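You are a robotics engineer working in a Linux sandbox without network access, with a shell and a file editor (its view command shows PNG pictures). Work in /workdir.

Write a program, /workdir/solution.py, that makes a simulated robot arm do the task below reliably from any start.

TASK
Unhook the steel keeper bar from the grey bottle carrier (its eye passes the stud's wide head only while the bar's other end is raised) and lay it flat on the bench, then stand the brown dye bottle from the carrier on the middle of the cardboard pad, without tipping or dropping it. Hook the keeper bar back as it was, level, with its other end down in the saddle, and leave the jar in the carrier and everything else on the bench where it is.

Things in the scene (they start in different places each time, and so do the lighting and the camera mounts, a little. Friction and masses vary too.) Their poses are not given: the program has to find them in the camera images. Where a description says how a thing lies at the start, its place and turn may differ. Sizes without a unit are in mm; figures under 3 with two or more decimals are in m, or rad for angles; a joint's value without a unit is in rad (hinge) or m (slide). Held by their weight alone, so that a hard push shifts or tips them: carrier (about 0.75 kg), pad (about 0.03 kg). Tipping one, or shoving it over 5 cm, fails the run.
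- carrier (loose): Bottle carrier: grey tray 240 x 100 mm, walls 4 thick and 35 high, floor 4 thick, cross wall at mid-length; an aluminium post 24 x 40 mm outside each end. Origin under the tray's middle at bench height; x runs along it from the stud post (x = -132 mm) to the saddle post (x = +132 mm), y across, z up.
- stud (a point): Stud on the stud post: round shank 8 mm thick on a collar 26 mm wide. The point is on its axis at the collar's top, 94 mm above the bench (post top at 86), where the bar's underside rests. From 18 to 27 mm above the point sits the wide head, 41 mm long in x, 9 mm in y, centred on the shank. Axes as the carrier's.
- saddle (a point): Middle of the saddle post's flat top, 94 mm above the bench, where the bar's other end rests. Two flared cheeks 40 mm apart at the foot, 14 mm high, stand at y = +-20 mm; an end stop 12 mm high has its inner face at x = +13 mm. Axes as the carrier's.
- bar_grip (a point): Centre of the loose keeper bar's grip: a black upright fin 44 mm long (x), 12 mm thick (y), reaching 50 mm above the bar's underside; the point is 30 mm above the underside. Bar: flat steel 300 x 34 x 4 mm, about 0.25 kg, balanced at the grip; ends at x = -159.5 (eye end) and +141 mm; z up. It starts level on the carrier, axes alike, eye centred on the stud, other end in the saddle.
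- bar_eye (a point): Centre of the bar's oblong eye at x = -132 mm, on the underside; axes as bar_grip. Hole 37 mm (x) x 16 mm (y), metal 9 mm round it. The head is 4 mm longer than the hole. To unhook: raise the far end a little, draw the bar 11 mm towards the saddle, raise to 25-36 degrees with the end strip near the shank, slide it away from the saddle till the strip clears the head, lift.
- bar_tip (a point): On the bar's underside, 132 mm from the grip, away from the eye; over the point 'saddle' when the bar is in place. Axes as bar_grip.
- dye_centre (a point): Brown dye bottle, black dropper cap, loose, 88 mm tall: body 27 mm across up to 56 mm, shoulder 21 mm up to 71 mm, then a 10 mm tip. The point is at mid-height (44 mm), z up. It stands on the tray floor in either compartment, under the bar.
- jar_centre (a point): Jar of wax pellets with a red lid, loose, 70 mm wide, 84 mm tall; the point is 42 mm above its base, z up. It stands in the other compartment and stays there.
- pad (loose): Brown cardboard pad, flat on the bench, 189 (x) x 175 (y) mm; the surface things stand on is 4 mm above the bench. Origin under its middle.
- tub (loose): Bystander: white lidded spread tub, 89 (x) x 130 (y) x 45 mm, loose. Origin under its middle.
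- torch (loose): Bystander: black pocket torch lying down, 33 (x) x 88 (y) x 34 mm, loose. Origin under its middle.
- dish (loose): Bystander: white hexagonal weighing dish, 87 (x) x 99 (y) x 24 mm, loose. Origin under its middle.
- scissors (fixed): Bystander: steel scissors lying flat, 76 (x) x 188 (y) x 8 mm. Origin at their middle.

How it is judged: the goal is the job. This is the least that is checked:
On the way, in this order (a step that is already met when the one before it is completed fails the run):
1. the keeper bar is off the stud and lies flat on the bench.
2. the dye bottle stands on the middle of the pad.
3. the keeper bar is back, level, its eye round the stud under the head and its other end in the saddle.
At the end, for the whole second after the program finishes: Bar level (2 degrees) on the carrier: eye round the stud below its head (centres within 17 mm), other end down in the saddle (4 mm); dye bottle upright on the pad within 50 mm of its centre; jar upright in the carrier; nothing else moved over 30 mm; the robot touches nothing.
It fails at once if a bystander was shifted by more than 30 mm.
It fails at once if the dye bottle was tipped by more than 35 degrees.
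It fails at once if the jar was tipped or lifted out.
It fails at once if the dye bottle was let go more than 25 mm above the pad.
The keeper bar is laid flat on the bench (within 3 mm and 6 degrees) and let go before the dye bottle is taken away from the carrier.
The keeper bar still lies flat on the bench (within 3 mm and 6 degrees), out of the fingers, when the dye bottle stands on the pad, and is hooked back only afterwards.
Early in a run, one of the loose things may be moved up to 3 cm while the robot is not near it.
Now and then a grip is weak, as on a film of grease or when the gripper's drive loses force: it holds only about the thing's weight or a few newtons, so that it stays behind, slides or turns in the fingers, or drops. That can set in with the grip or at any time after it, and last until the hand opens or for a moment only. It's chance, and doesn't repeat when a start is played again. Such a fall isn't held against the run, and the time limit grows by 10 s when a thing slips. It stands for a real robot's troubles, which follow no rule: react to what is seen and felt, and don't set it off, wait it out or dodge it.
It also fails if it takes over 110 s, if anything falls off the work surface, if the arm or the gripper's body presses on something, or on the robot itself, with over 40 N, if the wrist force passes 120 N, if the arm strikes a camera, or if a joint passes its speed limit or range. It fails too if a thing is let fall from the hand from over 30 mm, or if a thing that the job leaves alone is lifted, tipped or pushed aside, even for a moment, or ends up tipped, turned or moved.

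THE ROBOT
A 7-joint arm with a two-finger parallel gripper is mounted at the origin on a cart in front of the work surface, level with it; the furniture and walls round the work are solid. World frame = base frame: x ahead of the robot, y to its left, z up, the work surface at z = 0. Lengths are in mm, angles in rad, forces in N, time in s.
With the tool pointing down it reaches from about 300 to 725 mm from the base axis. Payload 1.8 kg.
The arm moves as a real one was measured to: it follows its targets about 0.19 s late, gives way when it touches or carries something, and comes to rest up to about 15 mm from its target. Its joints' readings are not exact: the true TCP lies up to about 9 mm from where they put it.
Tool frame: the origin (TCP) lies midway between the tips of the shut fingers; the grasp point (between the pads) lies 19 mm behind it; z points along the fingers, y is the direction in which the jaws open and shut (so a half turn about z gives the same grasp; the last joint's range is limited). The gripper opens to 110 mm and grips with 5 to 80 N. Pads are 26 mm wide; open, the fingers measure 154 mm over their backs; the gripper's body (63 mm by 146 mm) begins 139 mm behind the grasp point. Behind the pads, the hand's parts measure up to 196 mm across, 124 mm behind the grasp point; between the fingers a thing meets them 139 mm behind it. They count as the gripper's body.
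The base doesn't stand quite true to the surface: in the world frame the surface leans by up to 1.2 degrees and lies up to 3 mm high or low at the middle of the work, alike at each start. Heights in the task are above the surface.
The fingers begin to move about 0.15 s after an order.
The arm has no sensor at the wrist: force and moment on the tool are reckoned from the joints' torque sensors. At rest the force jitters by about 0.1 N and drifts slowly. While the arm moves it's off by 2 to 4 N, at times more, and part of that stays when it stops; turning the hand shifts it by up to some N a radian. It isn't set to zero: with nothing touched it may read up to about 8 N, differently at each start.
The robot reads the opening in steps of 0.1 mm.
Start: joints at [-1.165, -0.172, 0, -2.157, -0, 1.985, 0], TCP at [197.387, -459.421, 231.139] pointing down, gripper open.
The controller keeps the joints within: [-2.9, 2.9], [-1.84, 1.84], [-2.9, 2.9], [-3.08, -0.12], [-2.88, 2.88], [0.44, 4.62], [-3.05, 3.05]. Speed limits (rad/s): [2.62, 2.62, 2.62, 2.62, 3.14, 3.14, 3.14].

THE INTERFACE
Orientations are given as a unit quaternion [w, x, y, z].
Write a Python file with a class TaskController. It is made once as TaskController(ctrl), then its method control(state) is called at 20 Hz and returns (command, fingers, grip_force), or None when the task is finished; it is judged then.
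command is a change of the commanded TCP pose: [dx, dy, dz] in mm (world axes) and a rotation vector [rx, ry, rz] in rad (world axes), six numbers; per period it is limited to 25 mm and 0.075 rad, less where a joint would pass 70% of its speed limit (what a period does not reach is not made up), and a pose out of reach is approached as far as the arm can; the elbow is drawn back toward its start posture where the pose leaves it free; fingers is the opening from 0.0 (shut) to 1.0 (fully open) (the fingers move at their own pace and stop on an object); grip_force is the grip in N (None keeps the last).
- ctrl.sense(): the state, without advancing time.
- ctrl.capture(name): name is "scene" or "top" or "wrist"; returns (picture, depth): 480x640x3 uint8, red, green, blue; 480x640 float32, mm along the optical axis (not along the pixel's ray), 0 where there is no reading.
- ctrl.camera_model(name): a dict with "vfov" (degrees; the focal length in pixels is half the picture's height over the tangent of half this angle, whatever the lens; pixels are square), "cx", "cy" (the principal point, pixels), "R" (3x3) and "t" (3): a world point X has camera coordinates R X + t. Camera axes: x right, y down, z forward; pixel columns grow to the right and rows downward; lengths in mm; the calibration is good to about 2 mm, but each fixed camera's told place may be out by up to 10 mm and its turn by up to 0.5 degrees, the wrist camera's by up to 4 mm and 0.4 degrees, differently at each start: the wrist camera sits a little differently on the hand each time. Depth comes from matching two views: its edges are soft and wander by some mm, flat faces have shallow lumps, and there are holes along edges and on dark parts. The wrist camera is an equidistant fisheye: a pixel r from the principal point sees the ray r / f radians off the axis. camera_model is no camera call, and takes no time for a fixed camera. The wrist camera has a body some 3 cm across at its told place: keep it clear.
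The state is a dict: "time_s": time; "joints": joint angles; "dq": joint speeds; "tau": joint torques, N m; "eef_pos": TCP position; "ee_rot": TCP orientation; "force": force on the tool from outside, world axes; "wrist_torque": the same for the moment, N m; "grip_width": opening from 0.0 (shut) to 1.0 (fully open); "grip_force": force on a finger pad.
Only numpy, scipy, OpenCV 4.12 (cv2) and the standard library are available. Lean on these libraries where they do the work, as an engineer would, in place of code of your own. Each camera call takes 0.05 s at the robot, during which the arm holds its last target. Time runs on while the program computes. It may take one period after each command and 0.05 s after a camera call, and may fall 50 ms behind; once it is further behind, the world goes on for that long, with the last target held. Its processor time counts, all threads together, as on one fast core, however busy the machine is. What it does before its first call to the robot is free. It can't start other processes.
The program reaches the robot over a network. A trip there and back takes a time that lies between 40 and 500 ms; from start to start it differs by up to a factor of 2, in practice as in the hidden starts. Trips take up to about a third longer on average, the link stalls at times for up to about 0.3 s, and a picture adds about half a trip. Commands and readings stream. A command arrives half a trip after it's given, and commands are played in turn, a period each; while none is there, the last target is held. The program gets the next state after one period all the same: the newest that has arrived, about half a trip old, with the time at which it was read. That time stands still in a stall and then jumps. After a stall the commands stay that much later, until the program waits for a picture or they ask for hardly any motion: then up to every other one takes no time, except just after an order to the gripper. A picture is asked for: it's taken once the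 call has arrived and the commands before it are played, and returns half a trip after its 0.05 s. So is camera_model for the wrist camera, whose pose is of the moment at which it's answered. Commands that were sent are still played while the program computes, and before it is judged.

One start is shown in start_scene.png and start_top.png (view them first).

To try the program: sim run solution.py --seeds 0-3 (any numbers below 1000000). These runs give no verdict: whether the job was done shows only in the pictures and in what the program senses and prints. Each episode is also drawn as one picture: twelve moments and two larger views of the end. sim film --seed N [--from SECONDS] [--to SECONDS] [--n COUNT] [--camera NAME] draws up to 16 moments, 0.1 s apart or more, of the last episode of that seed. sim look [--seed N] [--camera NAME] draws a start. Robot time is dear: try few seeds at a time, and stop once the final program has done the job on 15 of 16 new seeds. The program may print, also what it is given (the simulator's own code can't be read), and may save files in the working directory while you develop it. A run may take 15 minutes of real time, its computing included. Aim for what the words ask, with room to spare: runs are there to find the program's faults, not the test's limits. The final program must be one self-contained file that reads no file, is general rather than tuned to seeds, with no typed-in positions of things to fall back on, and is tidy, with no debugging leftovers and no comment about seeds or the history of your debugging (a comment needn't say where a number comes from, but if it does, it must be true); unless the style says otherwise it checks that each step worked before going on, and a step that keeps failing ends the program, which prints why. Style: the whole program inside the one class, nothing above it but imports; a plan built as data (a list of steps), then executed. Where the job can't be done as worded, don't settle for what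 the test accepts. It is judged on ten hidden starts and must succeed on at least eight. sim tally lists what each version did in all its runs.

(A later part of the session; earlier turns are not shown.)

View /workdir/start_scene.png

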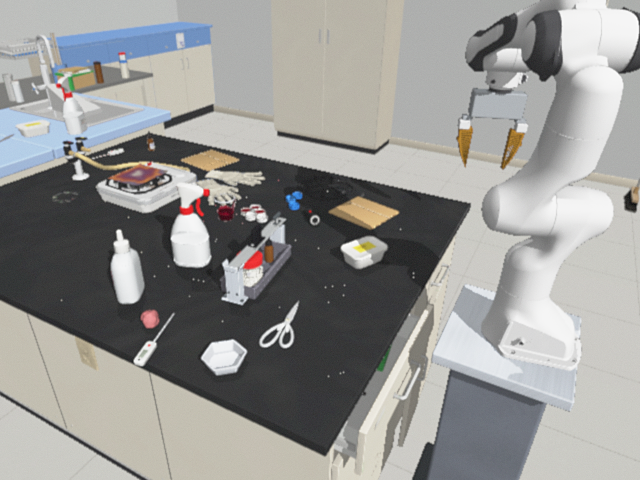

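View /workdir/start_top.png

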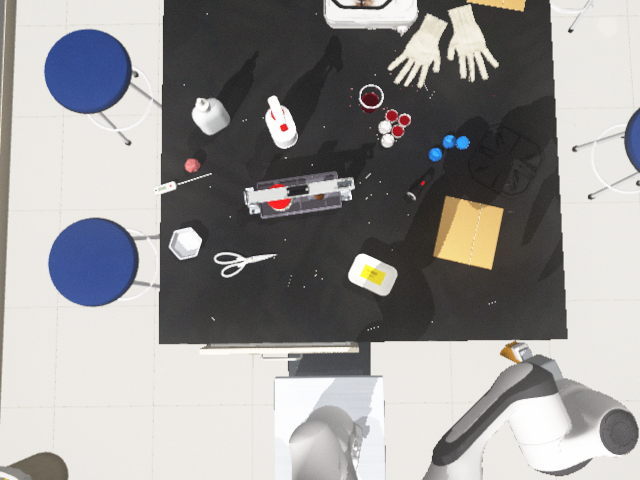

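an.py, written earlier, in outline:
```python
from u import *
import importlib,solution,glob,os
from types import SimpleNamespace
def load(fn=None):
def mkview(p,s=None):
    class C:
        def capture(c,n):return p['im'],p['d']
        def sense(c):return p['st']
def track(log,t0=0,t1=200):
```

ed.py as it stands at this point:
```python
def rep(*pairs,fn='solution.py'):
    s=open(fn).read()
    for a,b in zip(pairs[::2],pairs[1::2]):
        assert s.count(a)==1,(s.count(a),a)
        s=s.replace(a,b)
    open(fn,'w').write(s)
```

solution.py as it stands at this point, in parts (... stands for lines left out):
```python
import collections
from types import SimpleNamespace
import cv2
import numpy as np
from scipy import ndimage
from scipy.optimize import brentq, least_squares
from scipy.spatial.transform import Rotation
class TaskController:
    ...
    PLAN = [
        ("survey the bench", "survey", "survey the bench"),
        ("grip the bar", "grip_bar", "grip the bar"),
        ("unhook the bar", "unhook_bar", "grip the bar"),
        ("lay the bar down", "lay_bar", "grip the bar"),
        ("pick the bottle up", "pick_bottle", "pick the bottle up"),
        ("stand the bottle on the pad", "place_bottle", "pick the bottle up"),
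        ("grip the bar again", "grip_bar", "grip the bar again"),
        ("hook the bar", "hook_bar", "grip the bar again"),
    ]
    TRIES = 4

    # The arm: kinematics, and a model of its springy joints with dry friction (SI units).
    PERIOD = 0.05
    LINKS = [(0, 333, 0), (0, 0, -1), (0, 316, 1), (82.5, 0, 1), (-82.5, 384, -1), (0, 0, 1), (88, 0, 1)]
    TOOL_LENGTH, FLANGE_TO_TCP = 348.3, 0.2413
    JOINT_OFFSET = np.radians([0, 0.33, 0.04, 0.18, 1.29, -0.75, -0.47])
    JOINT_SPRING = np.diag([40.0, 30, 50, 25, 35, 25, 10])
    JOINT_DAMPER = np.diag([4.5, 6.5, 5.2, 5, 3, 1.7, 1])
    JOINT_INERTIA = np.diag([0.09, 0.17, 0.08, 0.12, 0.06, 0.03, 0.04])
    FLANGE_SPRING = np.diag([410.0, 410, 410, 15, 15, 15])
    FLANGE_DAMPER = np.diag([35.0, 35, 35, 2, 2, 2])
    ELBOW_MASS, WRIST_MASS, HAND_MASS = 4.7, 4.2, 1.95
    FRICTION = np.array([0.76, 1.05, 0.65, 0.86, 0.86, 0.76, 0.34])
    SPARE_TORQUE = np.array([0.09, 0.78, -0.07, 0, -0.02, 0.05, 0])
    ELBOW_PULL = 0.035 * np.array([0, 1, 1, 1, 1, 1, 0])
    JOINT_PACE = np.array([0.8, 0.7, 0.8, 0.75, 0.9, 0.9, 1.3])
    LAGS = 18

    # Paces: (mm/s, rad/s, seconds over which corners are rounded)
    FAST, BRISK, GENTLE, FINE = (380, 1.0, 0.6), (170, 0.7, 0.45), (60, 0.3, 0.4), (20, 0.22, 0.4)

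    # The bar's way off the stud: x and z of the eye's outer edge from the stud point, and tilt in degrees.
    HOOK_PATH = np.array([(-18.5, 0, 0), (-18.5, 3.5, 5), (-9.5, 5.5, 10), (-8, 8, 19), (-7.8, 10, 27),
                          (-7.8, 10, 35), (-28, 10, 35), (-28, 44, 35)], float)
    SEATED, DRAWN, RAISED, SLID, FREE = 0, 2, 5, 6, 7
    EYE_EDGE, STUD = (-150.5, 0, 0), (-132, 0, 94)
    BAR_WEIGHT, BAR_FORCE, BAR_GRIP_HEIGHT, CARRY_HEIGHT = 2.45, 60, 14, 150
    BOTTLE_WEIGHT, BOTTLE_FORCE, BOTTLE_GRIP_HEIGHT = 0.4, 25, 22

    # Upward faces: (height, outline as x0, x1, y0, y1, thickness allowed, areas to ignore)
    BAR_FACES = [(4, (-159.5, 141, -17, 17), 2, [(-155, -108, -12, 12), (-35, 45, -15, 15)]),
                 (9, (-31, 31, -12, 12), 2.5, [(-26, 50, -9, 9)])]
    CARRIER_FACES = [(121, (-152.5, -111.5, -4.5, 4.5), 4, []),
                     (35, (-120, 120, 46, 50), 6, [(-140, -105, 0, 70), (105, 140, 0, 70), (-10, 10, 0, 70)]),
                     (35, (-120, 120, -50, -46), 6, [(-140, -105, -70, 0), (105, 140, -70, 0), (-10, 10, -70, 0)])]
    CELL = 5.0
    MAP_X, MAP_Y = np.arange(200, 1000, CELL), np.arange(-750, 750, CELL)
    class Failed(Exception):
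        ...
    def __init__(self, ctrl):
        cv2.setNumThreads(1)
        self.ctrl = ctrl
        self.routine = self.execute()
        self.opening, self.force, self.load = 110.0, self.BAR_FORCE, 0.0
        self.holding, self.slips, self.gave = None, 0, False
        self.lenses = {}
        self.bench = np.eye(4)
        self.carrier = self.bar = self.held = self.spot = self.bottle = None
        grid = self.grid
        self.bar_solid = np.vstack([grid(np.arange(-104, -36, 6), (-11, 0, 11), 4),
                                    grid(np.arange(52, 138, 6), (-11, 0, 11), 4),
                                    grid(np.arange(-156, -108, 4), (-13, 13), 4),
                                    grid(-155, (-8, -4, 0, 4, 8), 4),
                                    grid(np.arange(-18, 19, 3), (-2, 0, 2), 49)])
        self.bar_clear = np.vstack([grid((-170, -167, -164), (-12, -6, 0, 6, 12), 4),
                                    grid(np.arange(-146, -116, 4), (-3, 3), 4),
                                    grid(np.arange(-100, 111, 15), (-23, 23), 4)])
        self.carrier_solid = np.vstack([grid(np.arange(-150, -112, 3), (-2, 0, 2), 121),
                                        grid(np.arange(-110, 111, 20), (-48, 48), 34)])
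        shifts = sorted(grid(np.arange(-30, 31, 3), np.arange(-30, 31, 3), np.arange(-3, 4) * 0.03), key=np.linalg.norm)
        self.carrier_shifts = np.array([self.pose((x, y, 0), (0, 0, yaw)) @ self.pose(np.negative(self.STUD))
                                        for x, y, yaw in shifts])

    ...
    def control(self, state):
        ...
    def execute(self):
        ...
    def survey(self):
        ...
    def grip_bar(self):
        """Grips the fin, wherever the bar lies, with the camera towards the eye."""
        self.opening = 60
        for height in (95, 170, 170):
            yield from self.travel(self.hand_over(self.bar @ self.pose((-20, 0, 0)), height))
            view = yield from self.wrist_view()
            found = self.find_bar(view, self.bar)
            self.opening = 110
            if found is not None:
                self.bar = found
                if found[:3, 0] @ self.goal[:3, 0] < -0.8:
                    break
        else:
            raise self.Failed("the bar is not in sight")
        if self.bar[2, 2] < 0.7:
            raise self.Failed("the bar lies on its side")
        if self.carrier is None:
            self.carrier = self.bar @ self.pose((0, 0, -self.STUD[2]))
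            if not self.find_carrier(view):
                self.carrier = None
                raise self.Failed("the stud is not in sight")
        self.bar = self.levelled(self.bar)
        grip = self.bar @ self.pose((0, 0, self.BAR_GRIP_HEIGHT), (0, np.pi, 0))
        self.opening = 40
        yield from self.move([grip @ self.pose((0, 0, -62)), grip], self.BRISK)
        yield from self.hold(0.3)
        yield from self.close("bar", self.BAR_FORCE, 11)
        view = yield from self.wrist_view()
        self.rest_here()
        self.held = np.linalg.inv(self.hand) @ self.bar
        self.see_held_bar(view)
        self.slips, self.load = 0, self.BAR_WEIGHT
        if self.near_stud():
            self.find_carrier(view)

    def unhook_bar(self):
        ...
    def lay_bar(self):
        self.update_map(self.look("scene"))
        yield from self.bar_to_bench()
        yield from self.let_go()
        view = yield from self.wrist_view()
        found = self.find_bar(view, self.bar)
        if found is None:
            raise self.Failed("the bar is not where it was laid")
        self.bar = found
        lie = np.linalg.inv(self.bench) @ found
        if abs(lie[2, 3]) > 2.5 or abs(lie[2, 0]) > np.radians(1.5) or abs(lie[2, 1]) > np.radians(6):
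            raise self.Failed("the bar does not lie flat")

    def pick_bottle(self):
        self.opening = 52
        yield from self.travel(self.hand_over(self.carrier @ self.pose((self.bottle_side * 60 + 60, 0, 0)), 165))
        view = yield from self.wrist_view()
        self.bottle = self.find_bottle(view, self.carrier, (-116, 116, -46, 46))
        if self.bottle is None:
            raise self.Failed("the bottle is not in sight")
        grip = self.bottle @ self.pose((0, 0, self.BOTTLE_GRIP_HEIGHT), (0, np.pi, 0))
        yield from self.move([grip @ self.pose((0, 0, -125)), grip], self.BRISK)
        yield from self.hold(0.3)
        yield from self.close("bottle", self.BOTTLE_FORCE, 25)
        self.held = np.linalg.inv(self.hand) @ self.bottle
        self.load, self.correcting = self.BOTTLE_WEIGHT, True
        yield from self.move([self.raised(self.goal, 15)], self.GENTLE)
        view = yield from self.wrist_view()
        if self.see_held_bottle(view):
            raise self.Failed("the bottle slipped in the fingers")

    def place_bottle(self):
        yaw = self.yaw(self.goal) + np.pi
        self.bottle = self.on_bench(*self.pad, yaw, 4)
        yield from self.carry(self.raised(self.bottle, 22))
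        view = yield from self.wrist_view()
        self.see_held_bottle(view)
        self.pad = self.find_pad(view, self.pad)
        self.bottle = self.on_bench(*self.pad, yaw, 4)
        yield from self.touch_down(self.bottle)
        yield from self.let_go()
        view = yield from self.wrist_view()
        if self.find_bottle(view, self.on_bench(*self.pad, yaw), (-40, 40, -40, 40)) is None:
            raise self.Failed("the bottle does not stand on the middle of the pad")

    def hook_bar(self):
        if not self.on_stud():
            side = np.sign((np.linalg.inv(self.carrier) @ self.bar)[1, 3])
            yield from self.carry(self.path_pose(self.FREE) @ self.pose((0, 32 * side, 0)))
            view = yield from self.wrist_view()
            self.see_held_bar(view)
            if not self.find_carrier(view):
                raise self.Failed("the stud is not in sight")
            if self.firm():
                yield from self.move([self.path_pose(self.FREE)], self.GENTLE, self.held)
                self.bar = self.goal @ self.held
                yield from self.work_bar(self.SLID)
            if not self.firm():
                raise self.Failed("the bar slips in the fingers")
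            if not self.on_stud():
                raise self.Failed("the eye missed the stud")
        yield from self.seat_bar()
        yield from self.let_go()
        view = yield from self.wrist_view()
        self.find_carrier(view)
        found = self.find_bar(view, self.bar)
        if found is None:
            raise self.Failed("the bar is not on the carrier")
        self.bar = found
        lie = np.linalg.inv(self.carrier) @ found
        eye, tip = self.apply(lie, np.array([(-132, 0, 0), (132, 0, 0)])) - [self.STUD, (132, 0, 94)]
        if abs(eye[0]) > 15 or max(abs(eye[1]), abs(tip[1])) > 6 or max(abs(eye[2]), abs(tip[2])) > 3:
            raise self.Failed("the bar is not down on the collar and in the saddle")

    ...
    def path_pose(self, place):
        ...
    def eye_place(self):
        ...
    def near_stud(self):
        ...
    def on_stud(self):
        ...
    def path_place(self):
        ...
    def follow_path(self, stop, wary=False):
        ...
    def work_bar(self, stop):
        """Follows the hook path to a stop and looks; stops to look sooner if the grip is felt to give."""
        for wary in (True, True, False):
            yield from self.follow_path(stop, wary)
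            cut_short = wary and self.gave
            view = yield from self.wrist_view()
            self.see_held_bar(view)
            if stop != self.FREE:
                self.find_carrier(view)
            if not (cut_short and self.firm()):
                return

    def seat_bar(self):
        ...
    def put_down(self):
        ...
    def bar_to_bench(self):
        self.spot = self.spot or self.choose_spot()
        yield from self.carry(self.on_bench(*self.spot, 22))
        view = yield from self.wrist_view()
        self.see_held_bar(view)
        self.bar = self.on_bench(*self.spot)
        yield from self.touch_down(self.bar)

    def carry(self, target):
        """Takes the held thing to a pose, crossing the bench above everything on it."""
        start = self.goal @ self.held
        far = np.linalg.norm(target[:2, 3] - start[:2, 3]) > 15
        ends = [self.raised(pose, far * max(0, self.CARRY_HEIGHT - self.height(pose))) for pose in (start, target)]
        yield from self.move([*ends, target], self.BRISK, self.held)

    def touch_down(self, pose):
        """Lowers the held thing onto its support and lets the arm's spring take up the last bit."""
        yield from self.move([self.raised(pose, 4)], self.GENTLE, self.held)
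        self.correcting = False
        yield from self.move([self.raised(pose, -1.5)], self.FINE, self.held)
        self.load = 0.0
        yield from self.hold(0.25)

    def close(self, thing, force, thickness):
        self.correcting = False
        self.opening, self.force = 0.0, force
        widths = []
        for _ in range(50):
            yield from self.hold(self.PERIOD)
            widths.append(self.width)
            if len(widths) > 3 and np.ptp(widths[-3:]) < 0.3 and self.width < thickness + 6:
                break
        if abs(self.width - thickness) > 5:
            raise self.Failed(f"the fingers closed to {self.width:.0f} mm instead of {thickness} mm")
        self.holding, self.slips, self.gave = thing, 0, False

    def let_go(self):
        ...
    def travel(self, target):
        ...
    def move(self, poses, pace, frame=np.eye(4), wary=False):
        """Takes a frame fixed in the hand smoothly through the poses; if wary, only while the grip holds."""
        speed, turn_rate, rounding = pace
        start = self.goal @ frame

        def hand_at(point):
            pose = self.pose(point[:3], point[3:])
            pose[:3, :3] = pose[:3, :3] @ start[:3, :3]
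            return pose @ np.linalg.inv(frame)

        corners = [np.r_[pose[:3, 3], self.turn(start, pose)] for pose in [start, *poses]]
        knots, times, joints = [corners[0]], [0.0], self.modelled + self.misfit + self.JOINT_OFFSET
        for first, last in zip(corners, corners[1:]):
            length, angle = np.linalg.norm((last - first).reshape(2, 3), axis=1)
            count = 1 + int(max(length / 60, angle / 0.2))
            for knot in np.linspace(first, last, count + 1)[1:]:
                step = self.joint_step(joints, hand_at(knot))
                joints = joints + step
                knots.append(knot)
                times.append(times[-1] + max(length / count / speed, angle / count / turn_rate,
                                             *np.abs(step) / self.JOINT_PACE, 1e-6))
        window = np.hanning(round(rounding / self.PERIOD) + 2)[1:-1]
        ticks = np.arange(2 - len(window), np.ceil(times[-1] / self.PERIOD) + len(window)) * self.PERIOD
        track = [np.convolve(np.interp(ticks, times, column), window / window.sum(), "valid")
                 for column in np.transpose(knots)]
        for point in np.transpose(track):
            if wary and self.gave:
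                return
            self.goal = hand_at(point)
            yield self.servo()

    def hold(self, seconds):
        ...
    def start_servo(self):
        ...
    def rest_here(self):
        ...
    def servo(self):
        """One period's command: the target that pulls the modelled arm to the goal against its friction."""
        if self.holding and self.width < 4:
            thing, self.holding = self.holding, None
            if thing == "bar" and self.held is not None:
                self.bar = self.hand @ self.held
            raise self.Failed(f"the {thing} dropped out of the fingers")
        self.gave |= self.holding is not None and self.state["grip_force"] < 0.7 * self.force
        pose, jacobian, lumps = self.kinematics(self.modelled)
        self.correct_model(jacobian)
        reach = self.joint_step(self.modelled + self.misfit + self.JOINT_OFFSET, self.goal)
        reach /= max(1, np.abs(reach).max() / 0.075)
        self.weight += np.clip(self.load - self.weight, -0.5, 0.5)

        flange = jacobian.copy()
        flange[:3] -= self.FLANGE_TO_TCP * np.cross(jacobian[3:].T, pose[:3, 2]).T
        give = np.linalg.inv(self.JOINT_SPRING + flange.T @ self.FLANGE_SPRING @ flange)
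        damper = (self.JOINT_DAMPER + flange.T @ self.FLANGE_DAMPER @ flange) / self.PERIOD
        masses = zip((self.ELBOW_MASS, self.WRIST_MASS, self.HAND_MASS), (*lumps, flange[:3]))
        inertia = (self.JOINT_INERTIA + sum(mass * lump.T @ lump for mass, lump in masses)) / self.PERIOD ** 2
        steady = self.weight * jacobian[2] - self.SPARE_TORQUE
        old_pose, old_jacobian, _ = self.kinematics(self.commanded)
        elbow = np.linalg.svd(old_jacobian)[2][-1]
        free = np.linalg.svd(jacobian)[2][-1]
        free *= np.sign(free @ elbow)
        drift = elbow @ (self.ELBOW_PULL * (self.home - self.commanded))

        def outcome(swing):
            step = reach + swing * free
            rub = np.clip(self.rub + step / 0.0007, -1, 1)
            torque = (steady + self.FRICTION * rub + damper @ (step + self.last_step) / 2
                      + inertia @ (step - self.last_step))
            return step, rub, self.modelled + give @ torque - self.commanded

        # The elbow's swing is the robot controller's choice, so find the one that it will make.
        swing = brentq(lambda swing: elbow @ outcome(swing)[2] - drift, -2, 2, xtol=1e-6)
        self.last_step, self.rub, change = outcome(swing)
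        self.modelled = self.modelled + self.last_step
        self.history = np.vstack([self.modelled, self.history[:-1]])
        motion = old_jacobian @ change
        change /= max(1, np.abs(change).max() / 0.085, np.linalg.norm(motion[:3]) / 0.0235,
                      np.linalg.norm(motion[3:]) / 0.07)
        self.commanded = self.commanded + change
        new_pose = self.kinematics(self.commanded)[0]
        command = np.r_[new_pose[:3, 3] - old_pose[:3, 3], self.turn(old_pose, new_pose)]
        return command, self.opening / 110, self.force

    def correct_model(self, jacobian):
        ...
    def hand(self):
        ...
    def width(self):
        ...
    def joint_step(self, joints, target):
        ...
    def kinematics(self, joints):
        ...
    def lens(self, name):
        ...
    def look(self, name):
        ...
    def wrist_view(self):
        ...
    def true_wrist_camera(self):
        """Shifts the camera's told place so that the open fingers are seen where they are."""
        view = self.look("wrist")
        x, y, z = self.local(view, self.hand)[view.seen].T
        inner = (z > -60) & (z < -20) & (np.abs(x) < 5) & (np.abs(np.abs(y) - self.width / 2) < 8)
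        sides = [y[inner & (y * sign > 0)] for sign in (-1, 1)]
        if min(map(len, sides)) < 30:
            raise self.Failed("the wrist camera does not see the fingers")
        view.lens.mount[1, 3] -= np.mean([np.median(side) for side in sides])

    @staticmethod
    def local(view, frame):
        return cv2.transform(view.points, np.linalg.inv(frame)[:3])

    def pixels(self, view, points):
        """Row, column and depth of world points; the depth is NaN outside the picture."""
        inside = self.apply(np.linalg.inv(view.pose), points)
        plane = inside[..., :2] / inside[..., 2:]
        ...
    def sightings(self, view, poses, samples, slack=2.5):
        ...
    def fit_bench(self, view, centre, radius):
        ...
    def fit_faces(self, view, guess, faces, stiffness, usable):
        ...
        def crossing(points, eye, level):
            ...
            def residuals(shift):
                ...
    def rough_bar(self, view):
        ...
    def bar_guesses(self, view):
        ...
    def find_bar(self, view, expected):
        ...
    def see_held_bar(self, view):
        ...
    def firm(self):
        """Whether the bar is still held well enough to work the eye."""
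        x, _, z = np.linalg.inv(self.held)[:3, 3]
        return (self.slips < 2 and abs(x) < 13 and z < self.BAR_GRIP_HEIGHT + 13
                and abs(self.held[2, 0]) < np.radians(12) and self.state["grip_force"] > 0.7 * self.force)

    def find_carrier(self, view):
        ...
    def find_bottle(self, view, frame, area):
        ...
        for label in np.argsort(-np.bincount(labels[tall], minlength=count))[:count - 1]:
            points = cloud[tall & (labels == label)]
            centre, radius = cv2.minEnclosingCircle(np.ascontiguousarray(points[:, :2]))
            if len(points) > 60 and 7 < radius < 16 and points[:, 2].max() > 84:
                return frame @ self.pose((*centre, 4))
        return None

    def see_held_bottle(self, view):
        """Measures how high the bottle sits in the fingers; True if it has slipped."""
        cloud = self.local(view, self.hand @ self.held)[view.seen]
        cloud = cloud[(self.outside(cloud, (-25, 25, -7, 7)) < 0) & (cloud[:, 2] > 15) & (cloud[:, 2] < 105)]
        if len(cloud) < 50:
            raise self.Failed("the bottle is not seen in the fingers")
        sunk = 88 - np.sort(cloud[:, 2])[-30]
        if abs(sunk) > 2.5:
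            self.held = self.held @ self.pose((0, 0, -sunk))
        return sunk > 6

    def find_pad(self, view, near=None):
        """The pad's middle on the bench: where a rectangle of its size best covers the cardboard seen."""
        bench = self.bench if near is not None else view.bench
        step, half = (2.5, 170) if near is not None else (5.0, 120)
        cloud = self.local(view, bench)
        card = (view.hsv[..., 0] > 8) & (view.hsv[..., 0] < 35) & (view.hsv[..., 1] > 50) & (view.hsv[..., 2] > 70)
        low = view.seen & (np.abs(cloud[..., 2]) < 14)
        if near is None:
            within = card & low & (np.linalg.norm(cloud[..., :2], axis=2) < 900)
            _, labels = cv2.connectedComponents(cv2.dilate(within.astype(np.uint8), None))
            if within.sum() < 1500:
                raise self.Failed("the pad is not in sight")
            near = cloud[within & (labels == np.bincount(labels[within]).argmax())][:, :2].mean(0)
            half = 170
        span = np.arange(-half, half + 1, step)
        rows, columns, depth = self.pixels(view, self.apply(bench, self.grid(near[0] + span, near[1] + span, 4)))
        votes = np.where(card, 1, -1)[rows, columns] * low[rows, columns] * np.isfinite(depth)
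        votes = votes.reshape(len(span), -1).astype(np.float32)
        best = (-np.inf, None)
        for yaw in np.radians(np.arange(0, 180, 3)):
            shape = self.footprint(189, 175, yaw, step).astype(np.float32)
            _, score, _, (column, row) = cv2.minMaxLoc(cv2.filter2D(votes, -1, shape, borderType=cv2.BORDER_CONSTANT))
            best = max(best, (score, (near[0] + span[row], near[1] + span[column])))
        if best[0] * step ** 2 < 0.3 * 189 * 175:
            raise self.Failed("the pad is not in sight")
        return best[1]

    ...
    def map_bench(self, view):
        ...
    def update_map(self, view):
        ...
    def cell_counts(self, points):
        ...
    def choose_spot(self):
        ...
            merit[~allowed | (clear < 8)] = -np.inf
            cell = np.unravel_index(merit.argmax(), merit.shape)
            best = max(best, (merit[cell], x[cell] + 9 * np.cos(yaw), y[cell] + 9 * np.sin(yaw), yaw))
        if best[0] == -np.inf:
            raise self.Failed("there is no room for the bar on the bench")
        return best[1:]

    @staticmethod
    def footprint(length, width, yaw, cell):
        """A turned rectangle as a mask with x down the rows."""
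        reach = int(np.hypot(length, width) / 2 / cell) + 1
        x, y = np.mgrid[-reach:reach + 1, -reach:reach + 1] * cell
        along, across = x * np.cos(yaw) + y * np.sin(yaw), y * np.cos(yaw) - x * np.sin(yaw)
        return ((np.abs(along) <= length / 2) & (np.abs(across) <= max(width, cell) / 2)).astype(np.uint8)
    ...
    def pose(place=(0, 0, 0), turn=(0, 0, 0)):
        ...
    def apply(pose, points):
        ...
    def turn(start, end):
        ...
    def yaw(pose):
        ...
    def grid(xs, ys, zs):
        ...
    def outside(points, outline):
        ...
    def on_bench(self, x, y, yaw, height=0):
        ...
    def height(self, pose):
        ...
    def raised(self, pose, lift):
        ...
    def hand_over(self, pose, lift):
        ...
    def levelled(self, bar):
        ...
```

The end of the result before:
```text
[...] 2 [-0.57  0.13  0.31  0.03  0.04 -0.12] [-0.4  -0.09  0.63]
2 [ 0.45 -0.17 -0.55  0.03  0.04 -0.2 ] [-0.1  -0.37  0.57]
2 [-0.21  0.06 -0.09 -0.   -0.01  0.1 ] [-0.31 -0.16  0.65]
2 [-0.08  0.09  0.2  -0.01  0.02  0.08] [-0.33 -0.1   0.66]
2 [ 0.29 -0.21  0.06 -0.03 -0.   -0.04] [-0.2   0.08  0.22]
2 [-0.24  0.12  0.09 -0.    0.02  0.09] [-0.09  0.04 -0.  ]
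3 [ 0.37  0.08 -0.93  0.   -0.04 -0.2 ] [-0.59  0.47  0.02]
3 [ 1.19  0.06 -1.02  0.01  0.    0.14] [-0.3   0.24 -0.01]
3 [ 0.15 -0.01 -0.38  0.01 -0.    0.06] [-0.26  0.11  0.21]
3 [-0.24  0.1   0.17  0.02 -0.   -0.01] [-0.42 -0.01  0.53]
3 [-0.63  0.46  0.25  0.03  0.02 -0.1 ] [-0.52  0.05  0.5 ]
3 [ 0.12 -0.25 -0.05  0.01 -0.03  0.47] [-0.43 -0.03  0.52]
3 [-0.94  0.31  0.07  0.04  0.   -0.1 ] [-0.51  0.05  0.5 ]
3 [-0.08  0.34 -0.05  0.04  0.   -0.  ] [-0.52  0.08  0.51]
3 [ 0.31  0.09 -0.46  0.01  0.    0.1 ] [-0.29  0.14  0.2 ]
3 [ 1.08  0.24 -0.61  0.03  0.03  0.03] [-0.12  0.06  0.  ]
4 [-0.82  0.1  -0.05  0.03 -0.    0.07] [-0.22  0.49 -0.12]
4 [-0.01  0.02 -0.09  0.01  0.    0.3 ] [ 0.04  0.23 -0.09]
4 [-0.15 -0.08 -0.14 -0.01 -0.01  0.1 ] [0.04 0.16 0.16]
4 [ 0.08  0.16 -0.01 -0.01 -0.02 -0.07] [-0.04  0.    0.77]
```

```bash
cd /workdir; cat > t.py <<'E'
from an import *
inv=np.linalg.inv;M0=pickle.load(open('d/cal.pk','rb'))[0][5]
runs={0:'d/r218344743.pk',1:'d/r218619224.pk',2:'d/r218590300.pk',3:'d/r218584012.pk',4:'d/r218592702.pk'}
ims=[]
for k,fn in runs.items():
    log,pics,x=load(fn);o=[]
    for i in (1,2,9):
        p=dict(pics[i],mount=M0);s,v=mkview(dict(p));X,Y,Z=s.local(v,s.hand)[v.seen].T;w=s.width/2
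        t=(Z>-20)&(Z<10)&(abs(X)<16)&(abs(abs(Y)-w)<8);front=(Z>-70)&(Z<-35)&(abs(Y)>w+5)&(abs(Y)<w+11)&(X>4)&(X<18)
        o+=[np.percentile(Z[t],[90,97]),np.median(X[front]).round(1)]
    print(k,*o,pics[2]['mount'][1,3]-M0[1,3])
E
python3 t.py
```

```text
0 [-10.96  -0.98] 10.0 [-9.69 -4.76] 10.0 [-9.93 -6.73] 10.1 -0.8999219591562273
1 [-9.38 -2.09] 10.7 [-7.68  3.33] 10.6 [-7.4  -2.98] 10.5 3.4349483442305893
2 [-8.29 -3.32] 8.6 [-7.93 -2.73] 8.9 [-7.02 -0.51] 9.0 -0.0691862798358649
3 [-8.62 -0.08] 11.9 [-9.63  1.36] 12.0 [-9.67 -6.06] 12.2 0.5989640632628905
4 [-7.13 -3.81] 12.8 [-6.26 -1.48] 12.7 [-6.04 -3.34] 13.0 0.409134458077979
```

```bash
cd /workdir; python3 - <<'E'
from ed import rep
s=open('solution.py').read()
def between(a,b):
    i=s.index(a);return s[i:s.index(b,i)]
rep("[0, 0.33, 0.04, 0.18, 1.29, -0.75, -0.47])\n","[0, 0.25, -0.17, -0.11, 1.32, -0.36, -0.59])\n    PAD_WIDTH, CAMERA_DEPTH_OFFSET = 26, 4.5\n",
between("        inner = (z > -60)","    @staticmethod\n    def local"),'''        from_pad = np.abs(y) - self.width / 2
        inner = (z > -60) & (z < -20) & (np.abs(x) < 5) & (np.abs(from_pad) < 8)
        sides = [y[inner & (y * sign > 0)] for sign in (-1, 1)]
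        front = x[(z > -70) & (z < -35) & (np.abs(x - self.PAD_WIDTH / 2) < 9) & (np.abs(from_pad - 8) < 3)]
        if min(map(len, (*sides, front))) < 30:
            raise self.Failed("the wrist camera does not see the fingers")
        view.lens.mount[:3, 3] += (self.PAD_WIDTH / 2 - np.median(front),
                                   -np.mean([np.median(side) for side in sides]), self.CAMERA_DEPTH_OFFSET)

''',
"2.45, 60, 14, 150","2.45, 60, 15, 150",
"(380, 1.0, 0.6), (170, 0.7, 0.45), (60, 0.3, 0.4), (20, 0.22, 0.4)","(380, 1.0, 0.6), (200, 0.7, 0.45), (60, 0.3, 0.4), (26, 0.27, 0.4)",
between("        ticks = np.arange(2 -","    def hold"),'''        ticks = np.arange(1, np.ceil(times[-1] / self.PERIOD) + 1) * self.PERIOD
        recent = collections.deque([knots[0]] * len(window), len(window))
        ahead = collections.deque(np.transpose([np.interp(ticks, times, column) for column in np.transpose(knots)]))
        while ahead or np.ptp(recent, axis=0).any():
            if wary and self.gave:
                ahead.clear()
            recent.append(ahead.popleft() if ahead else recent[-1])
            self.goal = hand_at(np.average(recent, axis=0, weights=window))
            yield self.servo()

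''',
between("            side = np.sign((np","            if not self.firm():\n                raise self.Failed(\"the bar slips in the fingers\")\n            if not self.on"),'''            yield from self.carry(self.path_pose(self.FREE), wary=True)
            if self.gave:
                raise self.Failed("the grip on the bar gave way")
            view = yield from self.wrist_view()
            self.see_held_bar(view)
            if not self.find_carrier(view):
                raise self.Failed("the stud is not in sight")
            if self.firm():
                yield from self.work_bar(self.SLID)
''',
"def carry(self, target):","def carry(self, target, wary=False):",
"""        yield from self.move([*ends, target], self.BRISK, self.held)
""","""        yield from self.move([*ends, target], self.BRISK, self.held, wary)
        if self.holding == "bar":
            self.bar = self.goal @ self.held
""",
"""        if self.near_stud():
            self.find_carrier(view)
""","""        if self.near_stud():
            self.find_carrier(view)
""",
"""        yield from self.close("bar", self.BAR_FORCE, 11)
        view = yield from self.wrist_view()
        self.rest_here()
        self.held = np.linalg.inv(self.hand) @ self.bar
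""","""        yield from self.close(self.BAR_FORCE, 11)
        view = yield from self.wrist_view()
        self.take("bar", self.bar)
""",
between('        yield from self.close("bottle"',"    def place_bottle"),'''        yield from self.close(self.BOTTLE_FORCE, 25)
        yield from self.hold(0.3)
        self.take("bottle", self.bottle)
        self.load = self.BOTTLE_WEIGHT
        yield from self.move([self.raised(self.goal, 12)], self.GENTLE, wary=True)
        view = yield from self.wrist_view()
        if self.see_held_bottle(view) > 5 or self.weak:
            raise self.Failed("the bottle slips in the fingers")

''',
between("        self.opening = 52\n","        if self.bottle is None"),'''        self.opening = 52
        if self.bottle is None:
            middle, area = self.carrier @ self.pose((self.bottle_side * 60, 0, 0)), (-56, 56, -46, 46)
        else:
            middle, area = self.on_bench(*self.bottle[:2, 3], self.yaw(self.carrier)), (-150, 150, -150, 150)
        yield from self.travel(self.hand_over(middle @ self.pose((60, 0, 0)), 165))
        view = yield from self.wrist_view()
        found = self.find_bottle(view, middle, area)
''',
"""        if self.bottle is None:
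            raise self.Failed("the bottle is not in sight")
""","""        if found is None:
            raise self.Failed("no standing bottle is in sight")
        self.bottle = found
""",
"def close(self, thing, force, thickness):","def close(self, force, thickness):",
"""        self.holding, self.slips, self.gave = thing, 0, False
""","""
    def take(self, thing, pose):
        \"\"\"Notes the thing as held, if the fingers press on it as they should.\"\"\"
        if self.weak:
            raise self.Failed(f"the grip on the {thing} is weak")
        self.rest_here()
        self.holding, self.held, self.gave = thing, np.linalg.inv(self.hand) @ pose, False
""",
"""            if thing == "bar" and self.held is not None:
                self.bar = self.hand @ self.held
""","""            x, y, _ = (lost := self.hand @ self.held)[:3, 3]
            below = self.STUD[2] if self.outside(np.linalg.inv(self.carrier) @ lost[:, 3], (-150, 150, -80, 80)) < 0 else 0
            setattr(self, thing, self.on_bench(x, y, self.yaw(lost), below))
""",
"""self.holding is not None and self.state["grip_force"] < 0.7 * self.force""","self.holding is not None and self.weak",
"""and self.state["grip_force"] > 0.7 * self.force)""","and not self.weak)",
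"""    @property
    def width""","""    @property
    def weak(self):
        return self.state["grip_force"] < 0.7 * self.force

    @property
    def width""",
between("    def see_held_bottle","    def find_pad"),'''    def see_held_bottle(self, view):
        """Measures how high the bottle sits in the fingers; returns how far it has sunk."""
        cloud = self.local(view, self.hand @ self.held)[view.seen]
        cloud = cloud[(self.outside(cloud, (-25, 25, -7, 7)) < 0) & (cloud[:, 2] > 15) & (cloud[:, 2] < 105)]
        if len(cloud) < 50:
            raise self.Failed("the bottle is not seen in the fingers")
        sunk = 87 - np.sort(cloud[:, 2])[-30]
        if abs(sunk) > 3:
            self.held = self.held @ self.pose((0, 0, -sunk))
        return sunk

''',
"""                                        grid(np.arange(-110, 111, 20), (-48, 48), 34)])""","""                                        grid(np.arange(-110, 111, 20), (-48, 48), 34),
                                        grid((-118, 0, 118), (-40, -30, 30, 40), 34)])""",
"""            if stop != self.FREE:
                self.find_carrier(view)
""","""            self.find_carrier(view)
""",
)
E
cat > inj.txt <<'E'

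_c=TaskController.control
INJ=%s
def control(s,st):
    r=_c(s,st)
    if r is None: return r
    if s.tag==INJ[0] and not hasattr(s,'t0'): s.t0=st['time_s']
    if hasattr(s,'t0') and not hasattr(s,'done') and s.holding and eval(INJ[1]): s.done=1; s.say('INJECT')
    if getattr(s,'done',0)==1:
        if not hasattr(s,'n'): s.n=0
        s.n+=1
        if s.n<=INJ[2]: return r[0],INJ[3]/110,r[2]
    return r
TaskController.control=control
E
cat > mk.sh <<'E'
#!/bin/bash
cat solution.py wrap.txt > $1; [ -n "$2" ] && python3 -c "import sys;print(open('inj.txt').read()%sys.argv[1])" "$2" >> $1; true
E
chmod +x mk.sh; ./mk.sh dev1.py "('unhook_bar','s.eye_place()[1]>30',6,16)"; ./mk.sh dev2.py "('hook_bar','s.height(s.goal)>232',6,16)";  ./mk.sh dev3.py "('place_bottle','st[\"time_s\"]-s.t0>1.6',6,30)"
(sim run dev1.py --seeds 5 > o1; sim run dev2.py --seeds 6 > o2; sim run dev3.py --seeds 7 > o3); cat o1 o2 o3
```

```text
seed 5: ran (60.92 s, 1.95 s of it while the program computed)
  peaks (forces smoothed over 0.04 s; joint_speed as a share of its limit): {'wrist_N': 7.19, 'joint_speed': 0.39}
  printed:
    0.0 == survey
    0.8 == grip_bar
    4.3 stud d [-0.5, 0.2, 0.8, 0.8, 0.1, -0.2] eye [-18.0, -0.3, -0.8] 0.1 True
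    6.7 held d [-0.3, 0.7, 0.3, 0.0, 0.2, -0.0] abs [-0.1, 0.3, -14.4, -0.1, 0.2, 0.0] 0
    6.7 stud d [0.2, 0.2, 0.5, -0.0, -0.0, 0.4] eye [-18.6, 0.4, -0.5] -0.1 True
    6.7 == unhook_bar
    8.5 held d [0.2, 0.0, 0.0, 0.0, 0.0, 0.0] abs [0.1, 0.3, -14.4, -0.1, 0.2, 0.0] 0
    8.5 stud d [0.3, 0.2, -0.3, 0.1, 0.0, -0.3] eye [-9.2, -0.4, 6.2] 10.1 True
    10.5 INJECT
    11.1 held d [-3.2, 0.1, -3.2, 0.3, 0.2, 0.0] abs [-3.1, 0.5, -17.5, 0.2, 0.5, 0.1] 1
    11.1 stud d [1.2, -0.5, 2.5, -0.0, -0.1, 0.0] eye [-8.1, -0.2, 5.8] 35.1 True
    11.1 s: could not unhook the bar: the bar slips in the fingers
    11.2 WEAK 0.0 15.9
    11.7 s: while putting it down: the bar dropped out of the fingers
    11.7 strong 0.0 1.3
    13.0 == grip_bar
    17.4 held d [-0.1, 0.5, 0.1, 0.0, 0.1, 0.1] abs [0.8, 0.3, -14.5, -0.0, 0.0, 0.0] 1
    17.4 stud d [32.0, 2.4, 0.1, -0.1, 0.2, -1.5] eye [-70.0, -4.2, 30.7] -6.7 True
    17.4 == unhook_bar
    17.4 == lay_bar
    20.2 held d [-0.2, 0.1, -0.1, -0.0, -0.0, 0.1] abs [0.6, 0.4, -14.5, -0.0, -0.0, 0.1] 0
    23.6 == pick_bottle
    29.5 bottle d [0.0, -0.0, 0.0, 0.0, -0.0, -0.0] 1.5250168
    29.5 == place_bottle
    35.1 bottle d [0.0, -0.0, 0.0, 0.0, -0.0, -0.0] 1.0897522
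    39.0 == grip_bar
    44.2 held d [0.7, 0.4, 0.4, 0.0, 0.0, -0.1] abs [1.6, 0.2, -15.1, -0.0, -0.0, -0.0] 0
    44.2 == hook_bar
    47.0 held d [-0.2, 0.1, 0.2, 0.0, 0.0, 0.1] abs [1.5, 0.3, -14.9, -0.0, 0.0, 0.1] 0
    47.0 stud d [-32.1, -2.4, -2.7, 0.2, -0.0, 1.3] eye [6.3, 0.4, 47.5] 35.5 True
    50.3 held d [-0.6, 0.2, -0.2, 0.0, 1.0, 0.1] abs [0.8, 0.5, -15.1, -0.0, 1.1, 0.2] 0
    50.3 stud d [-0.9, 0.7, 1.0, -0.1, 0.0, -0.6] eye [-26.6, -2.1, 6.4] 33.8 True
    52.1 held d [-0.1, -0.1, 0.1, 0.0, -0.0, -0.1] abs [0.7, 0.4, -15.0, -0.0, 1.0, 0.1] 0
    52.1 stud d [1.0, 1.1, -0.5, 0.1, 0.0, 0.1] eye [-8.6, -0.9, 10.3] 35.1 True
    55.1 held d [0.2, -0.1, -0.1, -0.0, 0.0, -0.0] abs [1.0, 0.3, -15.1, -0.0, 1.0, 0.0] 0
    55.1 stud d [-0.7, 0.5, -0.9, -0.1, 0.2, -0.1] eye [-8.7, -0.6, 7.2] 9.7 True
    59.3 stud d [-1.2, -0.6, 0.1, -0.1, -0.1, 0.2] eye [-17.3, 0.6, -0.1] -0.1 True
    Done: the bottle is on the pad and the bar is hooked back.
    d/r218928410.pk
seed 5 drawn, picture: /workdir/pics/film_12_5.png
1 run
seed 6: ran (72.8 s, 1.97 s of it while the program computed)
  peaks (forces smoothed over 0.04 s; joint_speed as a share of its limit): {'wrist_N': 5.4, 'joint_speed': 0.4}
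  printed:
    0.0 == survey
    0.7 == grip_bar
    3.8 stud d [-1.4, 0.0, 0.7, -1.0, -0.0, -0.1] eye [-17.1, -0.0, -0.6] -0.0 True
    6.2 held d [-0.6, 0.4, 0.2, -0.0, 0.2, 0.2] abs [-0.3, 0.2, -15.1, -0.1, 0.2, 0.3] 0
    6.2 stud d [1.3, 0.2, 0.2, -0.0, -0.0, 0.3] eye [-19.0, -0.3, -0.2] -0.2 True
    6.2 == unhook_bar
    7.9 held d [-0.1, 0.0, 0.0, 0.0, -0.1, 0.0] abs [-0.4, 0.3, -15.1, -0.1, 0.2, 0.3] 0
    7.9 stud d [-0.6, -0.1, -0.2, -0.0, -0.0, -0.1] eye [-8.6, -0.6, 5.9] 10.1 True
    10.5 held d [-0.0, -0.1, 0.1, 0.0, 0.0, -0.0] abs [-0.4, 0.2, -15.0, -0.1, 0.2, 0.3] 0
    10.5 stud d [-1.3, 0.1, -0.2, 0.0, -0.0, -0.2] eye [-5.9, 0.3, 10.3] 35.0 True
    13.7 held d [-0.1, 0.0, -0.0, 0.0, -0.0, 0.0] abs [-0.5, 0.2, -15.0, -0.1, 0.2, 0.3] 0
    13.7 stud d [-0.3, 0.0, 0.0, 0.0, 0.0, 0.0] eye [-27.7, -0.0, 44.2] 35.1 True
    13.7 == lay_bar
    16.9 held d [-0.0, -0.1, 0.0, 0.0, 0.1, -0.1] abs [-0.5, 0.1, -15.0, -0.1, 0.2, 0.2] 0
    20.5 == pick_bottle
    26.2 bottle d [-0.0, -0.0, 0.0, -0.0, 0.0, -0.0] -1.4845734
    26.2 == place_bottle
    30.4 bottle d [-0.0, -0.0, 0.0, -0.0, 0.0, -0.0] -1.4577637
    34.1 == grip_bar
    39.1 held d [-0.2, 0.2, 0.1, 0.0, -0.0, 0.1] abs [-0.0, 0.1, -14.9, -0.0, 0.0, 0.1] 0
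    39.1 == hook_bar
    41.1 INJECT
    41.5 WEAK 10.5 11.4
    41.9 held d [0.0, 0.0, -0.0, -0.0, -0.0, -0.0] abs [-0.0, 0.1, -14.9, -0.0, 0.0, 0.1] 2
    41.9 stud d [1.3, -0.3, 0.0, -0.0, -0.1, 0.0] eye [-27.0, -0.6, 49.2] 35.2 True
    41.9 s: could not hook the bar: the bar slips in the fingers
    41.9 s: while putting it down: the bar dropped out of the fingers
    41.9 strong 0.0 0.7
    43.4 == grip_bar
    47.8 s: could not grip the bar again: the bar is not in sight
    47.8 == grip_bar
    51.8 s: could not grip the bar again: the bar is not in sight
    51.8 == grip_bar
    67.4 s: could not grip the bar again: the bar is not in sight
    67.4 == grip_bar
    71.3 s: could not grip the bar again: the bar is not in sight
    Stopping: 'grip the bar again' failed 4 times.
    d/r219046468.pk
seed 6 drawn, picture: /workdir/pics/film_13_6.png
1 run
seed 7: ran (35.96 s, 0.86 s of it while the program computed)
  peaks (forces smoothed over 0.04 s; joint_speed as a share of its limit): {'wrist_N': 3.86, 'joint_speed': 0.4}
  printed:
    0.0 == survey
    0.8 == grip_bar
    3.9 stud d [-0.1, 0.9, 0.6, 0.3, 0.0, -0.5] eye [-18.4, -1.0, -0.6] 0.0 True
    6.4 held d [0.0, 0.3, 0.1, 0.0, 0.0, 0.1] abs [-0.0, -0.1, -14.9, -0.1, 0.1, 0.2] 0
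    6.4 stud d [0.1, -0.1, 0.1, 0.0, -0.0, 0.4] eye [-18.5, -0.9, -0.5] -0.1 True
    6.4 == unhook_bar
    8.2 held d [0.0, 0.1, 0.0, 0.0, -0.0, 0.1] abs [0.0, 0.0, -14.9, -0.1, 0.1, 0.3] 0
    8.2 stud d [0.0, 0.0, -0.2, -0.0, -0.0, -0.1] eye [-9.2, -0.4, 5.3] 9.9 True
    10.8 held d [-0.2, 0.1, 0.0, 0.0, 0.0, 0.1] abs [-0.2, 0.2, -14.8, -0.1, 0.1, 0.4] 0
    10.8 stud d [-0.1, -0.2, 0.2, -0.1, -0.0, -0.0] eye [-7.4, 0.6, 9.7] 34.8 True
    14.1 held d [-0.1, -0.0, 0.0, 0.0, -0.0, -0.0] abs [-0.2, 0.1, -14.8, -0.1, 0.1, 0.4] 0
    14.1 stud d [-0.0, 0.1, 0.0, 0.0, 0.0, -0.0] eye [-28.3, -0.1, 44.6] 35.0 True
    14.1 == lay_bar
    17.0 held d [0.2, -0.0, -0.2, 0.0, 0.0, -0.0] abs [-0.0, 0.1, -15.0, -0.1, 0.1, 0.3] 0
    20.4 == pick_bottle
    26.1 bottle d [-0.0, 0.0, 0.0, 0.0, 0.0, 0.0] -1.5107803
    26.1 == place_bottle
    27.4 INJECT
    27.8 WEAK 9.1 24.6
    28.2 s: could not stand the bottle on the pad: the bottle dropped out of the fingers
    28.2 strong 0.0 2.7
    29.6 == pick_bottle
    31.1 s: could not pick the bottle up: no standing bottle is in sight
    31.1 == pick_bottle
    32.3 s: could not pick the bottle up: no standing bottle is in sight
    32.3 == pick_bottle
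    33.4 s: could not pick the bottle up: no standing bottle is in sight
    33.4 == pick_bottle
    34.5 s: could not pick the bottle up: no standing bottle is in sight
    Stopping: 'pick the bottle up' failed 4 times.
    d/r219112116.pk
seed 7 drawn, picture: /workdir/pics/film_14_7.png
1 run
```

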